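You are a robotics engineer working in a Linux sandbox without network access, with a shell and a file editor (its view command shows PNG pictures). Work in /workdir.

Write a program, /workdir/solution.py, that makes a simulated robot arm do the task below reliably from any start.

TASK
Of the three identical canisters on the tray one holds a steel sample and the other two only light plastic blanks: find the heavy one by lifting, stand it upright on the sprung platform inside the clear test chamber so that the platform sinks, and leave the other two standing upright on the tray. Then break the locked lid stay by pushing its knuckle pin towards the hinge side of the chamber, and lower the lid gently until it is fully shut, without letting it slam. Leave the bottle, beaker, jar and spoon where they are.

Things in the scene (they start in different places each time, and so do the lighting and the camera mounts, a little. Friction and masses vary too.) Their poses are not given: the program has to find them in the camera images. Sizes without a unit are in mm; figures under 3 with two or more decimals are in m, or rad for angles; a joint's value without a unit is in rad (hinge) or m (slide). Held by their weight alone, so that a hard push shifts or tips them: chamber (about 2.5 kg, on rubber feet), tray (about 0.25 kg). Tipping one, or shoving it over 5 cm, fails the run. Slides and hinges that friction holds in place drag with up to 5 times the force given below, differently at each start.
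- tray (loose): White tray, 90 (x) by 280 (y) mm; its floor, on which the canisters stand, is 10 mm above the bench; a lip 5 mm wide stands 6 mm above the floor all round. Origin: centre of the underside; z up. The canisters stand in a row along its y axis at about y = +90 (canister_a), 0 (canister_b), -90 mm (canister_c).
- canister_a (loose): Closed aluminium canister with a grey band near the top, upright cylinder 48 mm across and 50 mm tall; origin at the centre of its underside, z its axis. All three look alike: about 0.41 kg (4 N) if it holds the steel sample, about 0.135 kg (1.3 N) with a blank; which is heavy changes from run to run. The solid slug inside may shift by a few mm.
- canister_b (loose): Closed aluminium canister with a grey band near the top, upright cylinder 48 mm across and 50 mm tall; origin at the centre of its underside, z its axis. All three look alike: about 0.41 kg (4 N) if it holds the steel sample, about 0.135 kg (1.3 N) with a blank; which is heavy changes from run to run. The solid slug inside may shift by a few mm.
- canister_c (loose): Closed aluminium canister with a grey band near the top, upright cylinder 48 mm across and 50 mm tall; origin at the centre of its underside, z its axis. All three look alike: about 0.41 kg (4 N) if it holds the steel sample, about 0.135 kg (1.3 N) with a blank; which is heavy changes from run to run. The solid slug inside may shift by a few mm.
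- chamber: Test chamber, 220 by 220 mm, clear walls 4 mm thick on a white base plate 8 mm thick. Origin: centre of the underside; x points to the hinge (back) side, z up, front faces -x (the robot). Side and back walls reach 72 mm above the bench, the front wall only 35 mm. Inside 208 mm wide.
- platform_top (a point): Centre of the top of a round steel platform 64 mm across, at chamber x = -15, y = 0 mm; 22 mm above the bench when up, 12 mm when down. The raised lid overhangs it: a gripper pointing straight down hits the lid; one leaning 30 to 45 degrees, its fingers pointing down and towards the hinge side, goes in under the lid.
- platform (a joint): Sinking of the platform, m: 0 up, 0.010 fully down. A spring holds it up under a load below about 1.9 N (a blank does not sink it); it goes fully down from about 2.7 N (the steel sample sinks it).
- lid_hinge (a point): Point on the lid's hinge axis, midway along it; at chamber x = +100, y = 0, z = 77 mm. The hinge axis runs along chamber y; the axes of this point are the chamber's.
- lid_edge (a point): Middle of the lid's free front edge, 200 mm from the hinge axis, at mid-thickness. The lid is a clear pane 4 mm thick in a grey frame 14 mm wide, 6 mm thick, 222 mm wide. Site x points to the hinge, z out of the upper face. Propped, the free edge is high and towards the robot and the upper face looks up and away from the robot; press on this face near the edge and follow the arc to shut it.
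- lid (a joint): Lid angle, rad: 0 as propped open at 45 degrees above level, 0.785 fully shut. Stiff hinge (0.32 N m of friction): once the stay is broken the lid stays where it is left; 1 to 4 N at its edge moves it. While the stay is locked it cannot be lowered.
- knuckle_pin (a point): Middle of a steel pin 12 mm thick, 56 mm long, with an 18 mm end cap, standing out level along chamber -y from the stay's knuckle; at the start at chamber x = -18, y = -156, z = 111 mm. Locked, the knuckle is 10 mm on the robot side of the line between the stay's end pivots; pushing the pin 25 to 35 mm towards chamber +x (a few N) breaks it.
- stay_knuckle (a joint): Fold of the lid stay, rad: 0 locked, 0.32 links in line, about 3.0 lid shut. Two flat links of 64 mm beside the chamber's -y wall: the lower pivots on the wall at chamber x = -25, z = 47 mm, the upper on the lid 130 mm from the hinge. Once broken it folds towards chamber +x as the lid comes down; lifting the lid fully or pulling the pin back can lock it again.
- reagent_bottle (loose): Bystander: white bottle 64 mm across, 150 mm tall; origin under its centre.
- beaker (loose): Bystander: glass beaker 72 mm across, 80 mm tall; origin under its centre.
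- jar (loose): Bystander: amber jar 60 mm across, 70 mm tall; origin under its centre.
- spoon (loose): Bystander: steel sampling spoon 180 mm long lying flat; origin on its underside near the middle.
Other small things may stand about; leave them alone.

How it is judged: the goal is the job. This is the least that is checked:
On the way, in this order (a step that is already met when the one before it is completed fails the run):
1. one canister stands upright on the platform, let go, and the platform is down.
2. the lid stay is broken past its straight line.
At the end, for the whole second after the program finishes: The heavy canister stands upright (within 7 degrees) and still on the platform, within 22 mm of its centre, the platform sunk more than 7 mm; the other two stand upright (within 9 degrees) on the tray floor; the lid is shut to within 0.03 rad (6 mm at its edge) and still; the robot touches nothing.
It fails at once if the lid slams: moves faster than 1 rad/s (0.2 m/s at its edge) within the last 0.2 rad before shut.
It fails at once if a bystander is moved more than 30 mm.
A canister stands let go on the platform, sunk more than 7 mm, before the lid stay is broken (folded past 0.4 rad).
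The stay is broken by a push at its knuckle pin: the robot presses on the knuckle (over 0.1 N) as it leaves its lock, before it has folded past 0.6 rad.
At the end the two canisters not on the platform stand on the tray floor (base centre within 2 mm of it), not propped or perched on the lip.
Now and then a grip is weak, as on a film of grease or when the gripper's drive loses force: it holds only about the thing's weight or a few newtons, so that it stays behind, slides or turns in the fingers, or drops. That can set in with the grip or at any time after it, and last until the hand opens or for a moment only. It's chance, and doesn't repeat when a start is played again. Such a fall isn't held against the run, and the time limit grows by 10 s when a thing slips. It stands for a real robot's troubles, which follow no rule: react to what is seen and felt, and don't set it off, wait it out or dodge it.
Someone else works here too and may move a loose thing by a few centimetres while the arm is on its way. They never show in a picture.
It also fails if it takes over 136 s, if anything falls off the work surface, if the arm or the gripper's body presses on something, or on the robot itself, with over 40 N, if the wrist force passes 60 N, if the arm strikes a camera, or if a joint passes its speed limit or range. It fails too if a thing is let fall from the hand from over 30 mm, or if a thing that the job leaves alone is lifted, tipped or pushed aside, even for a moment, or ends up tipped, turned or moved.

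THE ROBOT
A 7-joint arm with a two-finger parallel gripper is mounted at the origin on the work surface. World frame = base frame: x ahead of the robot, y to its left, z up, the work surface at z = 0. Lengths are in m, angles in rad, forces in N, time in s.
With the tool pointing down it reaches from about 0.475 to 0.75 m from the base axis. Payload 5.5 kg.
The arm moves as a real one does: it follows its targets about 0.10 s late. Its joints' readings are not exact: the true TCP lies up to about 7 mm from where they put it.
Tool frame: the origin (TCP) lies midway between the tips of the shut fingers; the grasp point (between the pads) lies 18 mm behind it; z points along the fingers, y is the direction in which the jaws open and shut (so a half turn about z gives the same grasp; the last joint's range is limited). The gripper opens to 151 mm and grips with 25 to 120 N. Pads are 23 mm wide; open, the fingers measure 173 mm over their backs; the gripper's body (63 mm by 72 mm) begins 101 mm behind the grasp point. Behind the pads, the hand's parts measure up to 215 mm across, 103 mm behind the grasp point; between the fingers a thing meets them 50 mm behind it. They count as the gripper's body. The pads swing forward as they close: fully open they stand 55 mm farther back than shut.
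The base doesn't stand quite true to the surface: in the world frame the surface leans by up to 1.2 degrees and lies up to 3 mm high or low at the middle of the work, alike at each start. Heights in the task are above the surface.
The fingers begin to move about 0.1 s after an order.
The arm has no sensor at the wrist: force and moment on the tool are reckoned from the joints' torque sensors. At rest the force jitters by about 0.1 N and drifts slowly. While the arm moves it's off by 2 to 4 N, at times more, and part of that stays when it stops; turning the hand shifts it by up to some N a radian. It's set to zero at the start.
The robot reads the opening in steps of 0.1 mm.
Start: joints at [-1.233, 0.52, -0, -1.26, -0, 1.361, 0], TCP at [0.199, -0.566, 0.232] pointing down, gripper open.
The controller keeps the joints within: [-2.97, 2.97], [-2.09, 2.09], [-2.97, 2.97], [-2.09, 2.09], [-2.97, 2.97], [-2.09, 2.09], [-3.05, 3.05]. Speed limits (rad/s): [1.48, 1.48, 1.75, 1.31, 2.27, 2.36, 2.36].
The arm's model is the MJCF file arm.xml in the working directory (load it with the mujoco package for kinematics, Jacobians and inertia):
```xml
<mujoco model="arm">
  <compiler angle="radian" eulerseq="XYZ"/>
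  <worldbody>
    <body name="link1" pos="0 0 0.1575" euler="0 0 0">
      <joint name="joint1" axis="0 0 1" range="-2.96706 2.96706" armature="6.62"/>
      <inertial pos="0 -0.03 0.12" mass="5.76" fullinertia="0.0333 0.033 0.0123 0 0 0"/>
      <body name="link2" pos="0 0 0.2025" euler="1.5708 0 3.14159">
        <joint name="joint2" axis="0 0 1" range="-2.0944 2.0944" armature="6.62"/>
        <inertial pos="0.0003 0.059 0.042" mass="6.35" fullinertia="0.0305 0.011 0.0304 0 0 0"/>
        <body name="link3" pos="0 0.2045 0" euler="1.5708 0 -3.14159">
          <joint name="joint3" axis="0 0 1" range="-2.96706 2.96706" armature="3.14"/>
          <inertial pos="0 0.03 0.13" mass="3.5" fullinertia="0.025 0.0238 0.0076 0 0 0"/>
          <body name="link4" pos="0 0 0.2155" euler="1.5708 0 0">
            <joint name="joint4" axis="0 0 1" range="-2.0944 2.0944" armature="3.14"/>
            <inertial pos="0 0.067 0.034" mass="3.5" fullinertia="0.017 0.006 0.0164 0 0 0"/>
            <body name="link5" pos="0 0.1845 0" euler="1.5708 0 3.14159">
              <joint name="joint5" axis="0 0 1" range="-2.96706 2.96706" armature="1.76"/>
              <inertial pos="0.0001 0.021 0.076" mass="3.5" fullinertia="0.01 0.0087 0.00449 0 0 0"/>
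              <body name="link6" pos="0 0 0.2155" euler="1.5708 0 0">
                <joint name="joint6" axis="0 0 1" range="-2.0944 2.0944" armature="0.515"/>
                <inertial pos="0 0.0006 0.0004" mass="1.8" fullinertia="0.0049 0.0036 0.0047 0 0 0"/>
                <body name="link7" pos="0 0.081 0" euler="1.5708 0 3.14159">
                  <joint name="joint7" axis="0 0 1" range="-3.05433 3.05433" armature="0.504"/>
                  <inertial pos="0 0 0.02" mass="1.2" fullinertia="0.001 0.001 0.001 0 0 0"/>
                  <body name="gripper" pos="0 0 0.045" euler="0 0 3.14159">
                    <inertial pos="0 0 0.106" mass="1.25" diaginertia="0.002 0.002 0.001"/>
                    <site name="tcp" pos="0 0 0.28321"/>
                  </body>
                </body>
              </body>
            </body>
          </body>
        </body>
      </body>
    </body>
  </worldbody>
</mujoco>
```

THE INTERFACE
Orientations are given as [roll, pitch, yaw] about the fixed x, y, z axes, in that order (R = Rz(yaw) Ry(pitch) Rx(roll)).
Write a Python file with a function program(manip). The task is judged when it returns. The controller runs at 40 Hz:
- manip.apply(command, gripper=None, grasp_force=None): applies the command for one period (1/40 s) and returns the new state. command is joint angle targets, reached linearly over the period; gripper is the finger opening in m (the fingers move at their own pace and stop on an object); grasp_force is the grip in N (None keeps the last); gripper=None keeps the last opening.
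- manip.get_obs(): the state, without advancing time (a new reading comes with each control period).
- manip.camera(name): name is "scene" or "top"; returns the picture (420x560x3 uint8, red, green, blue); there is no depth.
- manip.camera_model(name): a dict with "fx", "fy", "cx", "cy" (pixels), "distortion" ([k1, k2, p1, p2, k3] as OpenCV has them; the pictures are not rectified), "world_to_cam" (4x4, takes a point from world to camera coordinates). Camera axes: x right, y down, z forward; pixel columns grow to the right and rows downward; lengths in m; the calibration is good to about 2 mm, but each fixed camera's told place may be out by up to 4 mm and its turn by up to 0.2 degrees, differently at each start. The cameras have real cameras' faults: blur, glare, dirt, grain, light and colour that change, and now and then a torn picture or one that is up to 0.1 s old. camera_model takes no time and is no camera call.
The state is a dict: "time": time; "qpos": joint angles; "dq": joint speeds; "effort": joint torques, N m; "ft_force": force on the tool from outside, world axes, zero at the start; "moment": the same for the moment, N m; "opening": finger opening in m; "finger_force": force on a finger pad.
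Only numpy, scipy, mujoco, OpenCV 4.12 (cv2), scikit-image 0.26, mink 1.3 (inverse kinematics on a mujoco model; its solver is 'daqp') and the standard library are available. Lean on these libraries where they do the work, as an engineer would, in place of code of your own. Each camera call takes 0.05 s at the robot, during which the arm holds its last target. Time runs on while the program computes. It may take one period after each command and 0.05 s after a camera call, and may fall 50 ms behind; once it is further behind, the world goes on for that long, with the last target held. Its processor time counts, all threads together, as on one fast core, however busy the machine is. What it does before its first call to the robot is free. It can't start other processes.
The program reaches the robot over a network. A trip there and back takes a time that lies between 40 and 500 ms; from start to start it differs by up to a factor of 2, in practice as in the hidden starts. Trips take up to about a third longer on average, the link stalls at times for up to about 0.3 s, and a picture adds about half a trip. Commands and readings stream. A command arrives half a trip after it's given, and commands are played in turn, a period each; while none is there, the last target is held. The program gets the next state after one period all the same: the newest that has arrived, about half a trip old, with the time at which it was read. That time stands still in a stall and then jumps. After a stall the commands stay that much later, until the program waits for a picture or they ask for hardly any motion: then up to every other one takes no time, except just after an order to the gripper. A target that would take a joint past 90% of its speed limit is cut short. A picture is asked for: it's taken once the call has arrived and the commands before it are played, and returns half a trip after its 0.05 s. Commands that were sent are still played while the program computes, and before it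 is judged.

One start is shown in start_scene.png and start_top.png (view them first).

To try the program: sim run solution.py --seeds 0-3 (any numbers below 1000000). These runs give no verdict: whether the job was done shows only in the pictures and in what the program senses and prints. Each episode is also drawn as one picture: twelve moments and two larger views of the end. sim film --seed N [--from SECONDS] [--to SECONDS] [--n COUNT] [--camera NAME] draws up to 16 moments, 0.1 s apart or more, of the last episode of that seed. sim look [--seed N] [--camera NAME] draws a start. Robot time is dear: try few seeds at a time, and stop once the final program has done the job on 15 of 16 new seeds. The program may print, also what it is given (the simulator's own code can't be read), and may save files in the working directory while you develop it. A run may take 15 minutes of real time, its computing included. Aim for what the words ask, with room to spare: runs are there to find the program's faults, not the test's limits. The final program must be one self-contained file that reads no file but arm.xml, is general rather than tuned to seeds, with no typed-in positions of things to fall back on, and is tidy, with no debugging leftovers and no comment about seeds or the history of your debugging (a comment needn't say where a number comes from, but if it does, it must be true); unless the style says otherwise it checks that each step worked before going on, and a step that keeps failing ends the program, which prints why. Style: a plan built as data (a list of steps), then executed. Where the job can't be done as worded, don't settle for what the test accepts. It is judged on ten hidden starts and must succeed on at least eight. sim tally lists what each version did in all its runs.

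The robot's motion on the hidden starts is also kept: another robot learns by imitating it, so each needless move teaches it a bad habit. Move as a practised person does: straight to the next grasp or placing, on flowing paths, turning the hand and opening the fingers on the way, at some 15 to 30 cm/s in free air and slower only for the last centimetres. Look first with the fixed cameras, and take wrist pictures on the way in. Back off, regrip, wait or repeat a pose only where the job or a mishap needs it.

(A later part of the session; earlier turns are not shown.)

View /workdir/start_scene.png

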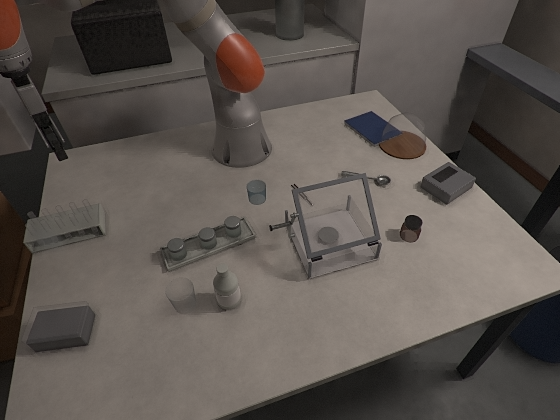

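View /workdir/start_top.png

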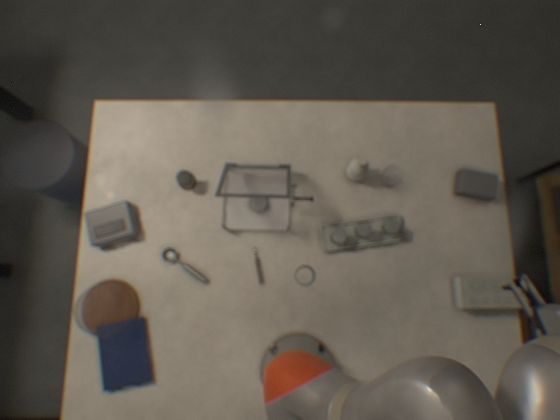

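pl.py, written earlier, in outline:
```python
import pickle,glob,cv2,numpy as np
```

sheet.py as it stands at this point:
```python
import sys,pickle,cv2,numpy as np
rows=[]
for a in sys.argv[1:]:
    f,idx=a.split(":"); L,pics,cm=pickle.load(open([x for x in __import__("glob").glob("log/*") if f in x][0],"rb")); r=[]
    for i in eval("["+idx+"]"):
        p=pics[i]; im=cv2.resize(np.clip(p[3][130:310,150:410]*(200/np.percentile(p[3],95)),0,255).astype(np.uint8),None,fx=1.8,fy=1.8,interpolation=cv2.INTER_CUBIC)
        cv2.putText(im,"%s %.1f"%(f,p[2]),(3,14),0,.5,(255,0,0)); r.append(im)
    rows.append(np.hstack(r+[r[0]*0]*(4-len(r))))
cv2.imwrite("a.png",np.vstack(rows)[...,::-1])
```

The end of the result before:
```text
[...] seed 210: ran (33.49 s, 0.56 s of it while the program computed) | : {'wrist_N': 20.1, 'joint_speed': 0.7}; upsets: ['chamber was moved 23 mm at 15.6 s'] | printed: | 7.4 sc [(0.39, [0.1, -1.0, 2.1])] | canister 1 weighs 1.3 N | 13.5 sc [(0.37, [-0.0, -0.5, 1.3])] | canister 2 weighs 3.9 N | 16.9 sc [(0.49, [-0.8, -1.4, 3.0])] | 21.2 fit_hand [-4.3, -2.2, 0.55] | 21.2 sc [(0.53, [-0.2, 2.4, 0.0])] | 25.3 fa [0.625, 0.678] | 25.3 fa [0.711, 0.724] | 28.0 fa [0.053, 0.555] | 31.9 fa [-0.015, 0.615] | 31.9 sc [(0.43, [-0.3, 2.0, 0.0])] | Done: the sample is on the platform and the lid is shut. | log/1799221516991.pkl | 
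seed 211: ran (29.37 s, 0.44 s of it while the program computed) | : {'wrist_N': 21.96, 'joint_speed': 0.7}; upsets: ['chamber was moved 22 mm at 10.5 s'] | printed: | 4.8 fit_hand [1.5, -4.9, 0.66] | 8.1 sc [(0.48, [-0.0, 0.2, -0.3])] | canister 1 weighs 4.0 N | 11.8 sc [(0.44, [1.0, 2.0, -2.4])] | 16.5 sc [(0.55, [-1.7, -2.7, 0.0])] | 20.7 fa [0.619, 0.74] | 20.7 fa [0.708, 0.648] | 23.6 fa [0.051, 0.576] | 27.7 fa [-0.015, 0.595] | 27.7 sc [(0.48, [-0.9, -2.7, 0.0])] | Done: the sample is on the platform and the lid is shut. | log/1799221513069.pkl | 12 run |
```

```bash
cd /workdir; python - <<'E'
from pl import *
out=[]
for f in sorted(glob.glob("log/*.pkl")):
    L,pics,cm=pickle.load(open(f,"rb")); A=lambda k:np.array([l[k] for l in L])
    out.append(plot([*A("ft_force").T,A("finger_force")/2],A("time"),A("tag"),H=160,rng=(-12,22)))
cv2.imwrite("b.png",np.vstack(out))
E
python sheet.py 382552:3,4,5,-1 438871:5,6,7,-1 532578:5,6,7,-1 460442:7,8,9,-1; sed -n '215,440p' solution.py
```

View /workdir/b.png

View /workdir/a.png

```text
        self.layers = np.dstack([cv2.Sobel(self.grey, cv2.CV_32F, 1, 0, scale=1 / 8),
                                 cv2.Sobel(self.grey, cv2.CV_32F, 0, 1, scale=1 / 8),
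                                 np.ones_like(self.grey)])

    def project(self, points):
        seen = ((points - self.eye) @ self.rotation.T).astype(np.float32)
        x, y = seen[..., 0] / seen[..., 2], seen[..., 1] / seen[..., 2]
        k1, k2, p1, p2, k3 = map(float, self.model["distortion"])
        r2 = x * x + y * y
        radial = 1 + r2 * (k1 + r2 * (k2 + r2 * k3))
        u = x * radial + 2 * p1 * x * y + p2 * (r2 + 2 * x * x)
        v = y * radial + 2 * p2 * x * y + p1 * (r2 + 2 * y * y)
        return np.stack([self.model["fx"] * u + self.model["cx"], self.model["fy"] * v + self.model["cy"]], axis=-1)

    def sample(self, image, points):
        """The image's values at a two-dimensional array of world points."""
        return cv2.remap(image, self.project(points).astype(np.float32), None, cv2.INTER_LINEAR)

    def shows_bare_bench(self, place, radius):
        layers = self.sample(self.layers, place + square_grid(radius, 0.003))
        return layers[..., 2].min() > 0 and np.percentile(np.hypot(layers[..., 0], layers[..., 1]), 97) < 0.06

    def hide_hand(self, pose, opening, front_only):
        """Blank out the hand, or only those parts of it that are nearer to the camera than its grasp point."""
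        limit = np.linalg.norm(pose[:3] - self.eye) if front_only else np.inf
        for centre, half in zip(*hand_boxes(opening)):
            box = pose[:3] + (centre + BOX_CORNERS * (half + 0.002)) @ hand_axes(*pose[3:]).T
            if np.linalg.norm(box.mean(axis=0) - self.eye) < limit:
                cv2.fillConvexPoly(self.layers, cv2.convexHull(np.rint(self.project(box)).astype(np.int32)), 0)

    def match(self, outline, places, contrast=0.05):
        """Score, up to 1, how well the picture's edges follow an outline put at each of the places.

        An outline is (points, tangents, sides). Side 1 expects darkness to the left of the tangent,
        -1 to the right, 0 on either side.
        """
        points, tangents, sides = outline
        middle = points + places.mean(axis=0)
        du, dv = unit(self.project(middle + 0.002 * tangents) - self.project(middle)).T
        gu, gv, visible = np.moveaxis(self.sample(self.layers, places[:, None] + points), -1, 0)
        across, along = gv * du - gu * dv, gu * du + gv * dv
        strength = np.sqrt(across ** 2 + along ** 2) + 1e-6
        aligned = (across ** 2 - along ** 2) / strength ** 2
        fit = np.where(sides == 0, aligned, sides * np.sign(across) * np.maximum(aligned, 0))
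        return (fit * strength / (strength + contrast)).sum(axis=1) / np.maximum(visible.sum(axis=1), 0.6 * len(points))


def maximise(score, start, steps):
    """Climb to the nearest peak of score; returns its place and value."""
    start, size = np.asarray(start, float), len(start)
    best = minimize(lambda d: -score(start + d * steps), np.zeros(size), method="Nelder-Mead",
                    options={"initial_simplex": np.eye(size + 1, size, -1), "xatol": 0.05, "fatol": 0.002})
    return start + best.x * steps, -best.fun


def joined(outlines):
    return tuple(np.concatenate(column) for column in zip(*outlines))


def bar_outline(bars, eye):
    """Both silhouette edges of bars: (start, end, half side, other half side, whether it is always dark)."""
    edges = []
    for start, end, *section, dark in bars:
        along = unit(end - start)
        right = np.cross(along, eye - start)
        edge = sum(half * np.sign(half @ right) for half in section)
        middle = line(start, end, 0.006 if dark else 0.012)
        edges += [(middle + sign * edge, np.tile(sign * along, (len(middle), 1)), np.full(len(middle), int(dark)))
                  for sign in (1, -1)]
    return joined(edges)


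def lid_bars(angle):
    along, normal = unit(lid_point(angle, 1.0) - HINGE), np.array([np.sin(angle), 0.0, np.cos(angle)])
    return ([(lid_point(angle, r, -0.09), lid_point(angle, r, 0.09), 0.007 * along, 0.003 * normal, False)
             for r in (0.012, 0.193)] +
            [(lid_point(angle, 0.025, y), lid_point(angle, 0.18, y), 0.007 * Y, 0.003 * normal, False)
             for y in (-0.104, 0.104)])


def pin_bars(angle):
    return [(pin_point(angle) - 0.024 * Y, pin_point(angle) + 0.020 * Y, 0.0045 * X, 0.0045 * UP, False)]


def body_bars():
    """The chamber's corner posts and hinge barrels."""
    return ([(np.array([x, y, 0.016]), np.array([x, y, 0.066]), 0.0035 * X, 0.0035 * Y, True)
             for x, y in product((-0.1065, 0.1065), repeat=2)] +
            [(HINGE + [0.003, y - 0.012, 0], HINGE + [0.003, y + 0.012, 0], 0.003 * X, 0.003 * UP, True)
             for y in (-0.086, 0.086)])


def match_in_frame(view, outline, frame, shifts=np.zeros((1, 3))):
    points, tangents, sides = outline
    return view.match((points @ frame.axes.T, tangents @ frame.axes.T, sides), frame.origin + shifts)


def search_chamber(views):
    """Roughly find the open chamber anywhere in the work area by its thin dark parts."""
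    cell, border = 0.005, 34
    xs, ys = (np.arange(low - border * cell, high + border * cell, cell) for low, high in WORK_AREA)
    grid = np.dstack(np.meshgrid(xs, ys, indexing="ij"))
    ridges = []
    for view in views:
        dark = np.minimum(cv2.morphologyEx(view.grey, cv2.MORPH_BLACKHAT, np.ones((11, 11))), 0.3)
        ridges.append(cv2.GaussianBlur(dark, (0, 0), 1) - cv2.GaussianBlur(dark, (0, 0), 5))
    points = np.vstack([line(start, end, 0.028) for start, end, *_ in lid_bars(LID_PROPPED) + body_bars()]).round(4)
    levels = {z: sum(view.sample(ridge, on_bench(grid, z)) for view, ridge in zip(views, ridges))
              for z in set(points[:, 2])}
    found = []
    for yaw in np.arange(-0.8, 0.8, 0.04):
        cells = np.rint((points @ turn(yaw).T)[:, :2] / cell).astype(int) + border
        votes = sum(levels[z][i:i + len(xs) - 2 * border, j:j + len(ys) - 2 * border]
                    for (i, j), z in zip(cells, points[:, 2]))
        i, j = np.unravel_index(votes.argmax(), votes.shape)
        found.append((votes[i, j], xs[i + border], ys[j + border], yaw))
    return Frame(*max(found)[1:])


def fit_chamber(view, guess, reach, lid_angle):
    """The chamber's frame within reach of a guess, and its score."""
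    outline = bar_outline(lid_bars(lid_angle) + body_bars(), guess.local(view.eye))
    shifts = square_grid(reach, 0.004).reshape(-1, 3)
    x, y, _ = guess.origin + shifts[match_in_frame(view, outline, guess, shifts).argmax()]
    best, score = maximise(lambda p: match_in_frame(view, outline, Frame(*p))[0],
                           [x, y, guess.yaw], np.array([0.002, 0.002, 0.03]))
    return Frame(*best), score


def fit_angle(view, chamber, bars, angles):
    """The angle at which a hinged part of the chamber, bars(angle), fits the picture best, and its score."""
    eye = chamber.local(view.eye)
    scores = np.array([match_in_frame(view, bar_outline(bars(angle), eye), chamber)[0] for angle in angles])
    best = scores.argmax()
    weights = (np.maximum(scores - 0.85 * scores[best], 0) + 1e-9) * (np.abs(np.arange(len(angles)) - best) < 5)
    return weights @ angles / weights.sum(), scores[best]


def canister_outline(place, eye):
    """An upright canister about the centre of its underside: rim, band, foot and sides."""
    facing = np.arctan2(eye[1] - place[1], eye[0] - place[0])
    parts = []
    for z, first, last, count, side in ((CAN_HEIGHT, 1.9, 2 * np.pi - 1.9, 12, 0), (CAN_HEIGHT, -0.95, 0.6, 7, -1),
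                                        (0.038, -1.3, 0.85, 10, 1), (0.0, -0.9, 1.4, 8, 0)):
        parts.append((*circle(CAN_RADIUS, z, facing + np.linspace(first, last, count)), np.full(count, side)))
    for flank in (-CAN_RADIUS, CAN_RADIUS):
        points = flank * turn(facing) @ Y + np.linspace(0.014, 0.038, 4)[:, None] * UP
        parts.append((points, np.tile(UP, (4, 1)), np.zeros(4)))
    return joined(parts)


def search_canisters(view, centre, reach, least, first=X, second=Y):
    """Upright canisters in the plane through centre along two directions: [(score, place)], best first."""
    outline = canister_outline(centre, view.eye)
    grid = centre + square_grid(reach, 0.0035, first, second)
    scores = view.match(outline, grid.reshape(-1, 3)).reshape(grid.shape[:2])
    found = []
    for rough in grid[(scores == maximum_filter(scores, 15)) & (scores > 0.85 * least)]:
        (a, b), score = maximise(lambda d: view.match(outline, (rough + d[0] * first + d[1] * second)[None])[0],
                                 [0, 0], 0.0015)
        if score > least:
            found.append((score, rough + a * first + b * second))
    return sorted(found, key=lambda hit: -hit[0])


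def fit_hand(view, pose, opening):
    """How far from the pose, sideways, the black fingertips are seen; and the fit's score."""
    axes, corners = hand_axes(*pose[3:]), BOX_CORNERS * [0.0115, 0.0055, 0.016]
    front = np.sign((view.eye - pose[:3]) @ axes[:, 1])
    points, tangents = [], []
    for side in (front, -front) if opening > 0.06 else (front,):
        pad = pose[:3] + (corners + [0, side * (opening / 2 + 0.0055), 0.002 - pad_setback(opening)]) @ axes.T
        hull = cv2.convexHull(view.project(pad).astype(np.float32), clockwise=True, returnPoints=False).ravel()
        for i, j in zip(hull, np.roll(hull, -1)):
            if max(corners[i, 2], corners[j, 2]) > 0:
                points.append(line(pad[i], pad[j], 0.004)[1:-1])
                tangents.append(np.tile(unit(pad[j] - pad[i]), (len(points[-1]), 1)))
    outline = (np.vstack(points), np.vstack(tangents), np.ones(sum(map(len, points))))
    grid = square_grid(0.02, 0.0025).reshape(-1, 3)
    rough = grid[view.match(outline, grid, 0.25).argmax()]
    offset, score = maximise(lambda d: view.match(outline, np.r_[d, 0][None], 0.25)[0], rough[:2], 0.001)
    return np.r_[offset, 0], score


def search_area(view, area, least):
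    """Upright canisters anywhere in an area, taken to stand as high as the tray's floor; best first."""
    tile = 0.14
    xs, ys = (np.arange(low, high - 0.001, tile) + tile / 2 for low, high in area)
    hits = [hit for xy in product(xs, ys) for hit in search_canisters(view, on_bench(xy, TRAY_FLOOR), tile / 2, least)]
    found = []
    for score, place in sorted(hits, key=lambda hit: -hit[0]):
        if all(np.linalg.norm(place - other) > 1.7 * CAN_RADIUS for _, other in found):
            found.append((score, place))
    return found


def best_row(hits):
    """The three hits that best form the tray's row, from right to left; None if there is no such row."""
    rows = []
    for trio in combinations(sorted(hits[:12], key=lambda hit: hit[1][1]), 3):
        scores, (right, middle, left) = zip(*trio)
        misfit = np.linalg.norm(middle - (left + right) / 2) + abs(np.linalg.norm(left - right) - 2 * CAN_PITCH) / 2
        if misfit < 0.06:
            rows.append((sum(scores) - 5 * misfit, [right, middle, left]))
    return max(rows, key=lambda row: row[0])[1] if rows else None


# ---------------------------------------------------------------- motion

class Arm:
    """Smooth moves through hand poses, the fingers, and the senses."""

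    def __init__(self, manip):
        model = mujoco.MjModel.from_xml_path("arm.xml")
        self.solver, self.sensed = mink.Configuration(model), mink.Configuration(model)
        self.hand_task = mink.FrameTask("tcp", "site", position_cost=1.0, orientation_cost=0.4)
        self.elbow_task = mink.PostureTask(model, cost=[0, 0, 0.02, 0, 0, 0, 0])
        self.elbow_task.set_target(np.zeros(7))
        self.limits = [mink.ConfigurationLimit(model, min_distance_from_limits=0.02)]
        self.manip = manip
        self.state = manip.get_obs()
        self.target = np.array(self.state["qpos"])
        self.opening = self.state["opening"]
        self.pose = self.measured()

    def measured(self):
```

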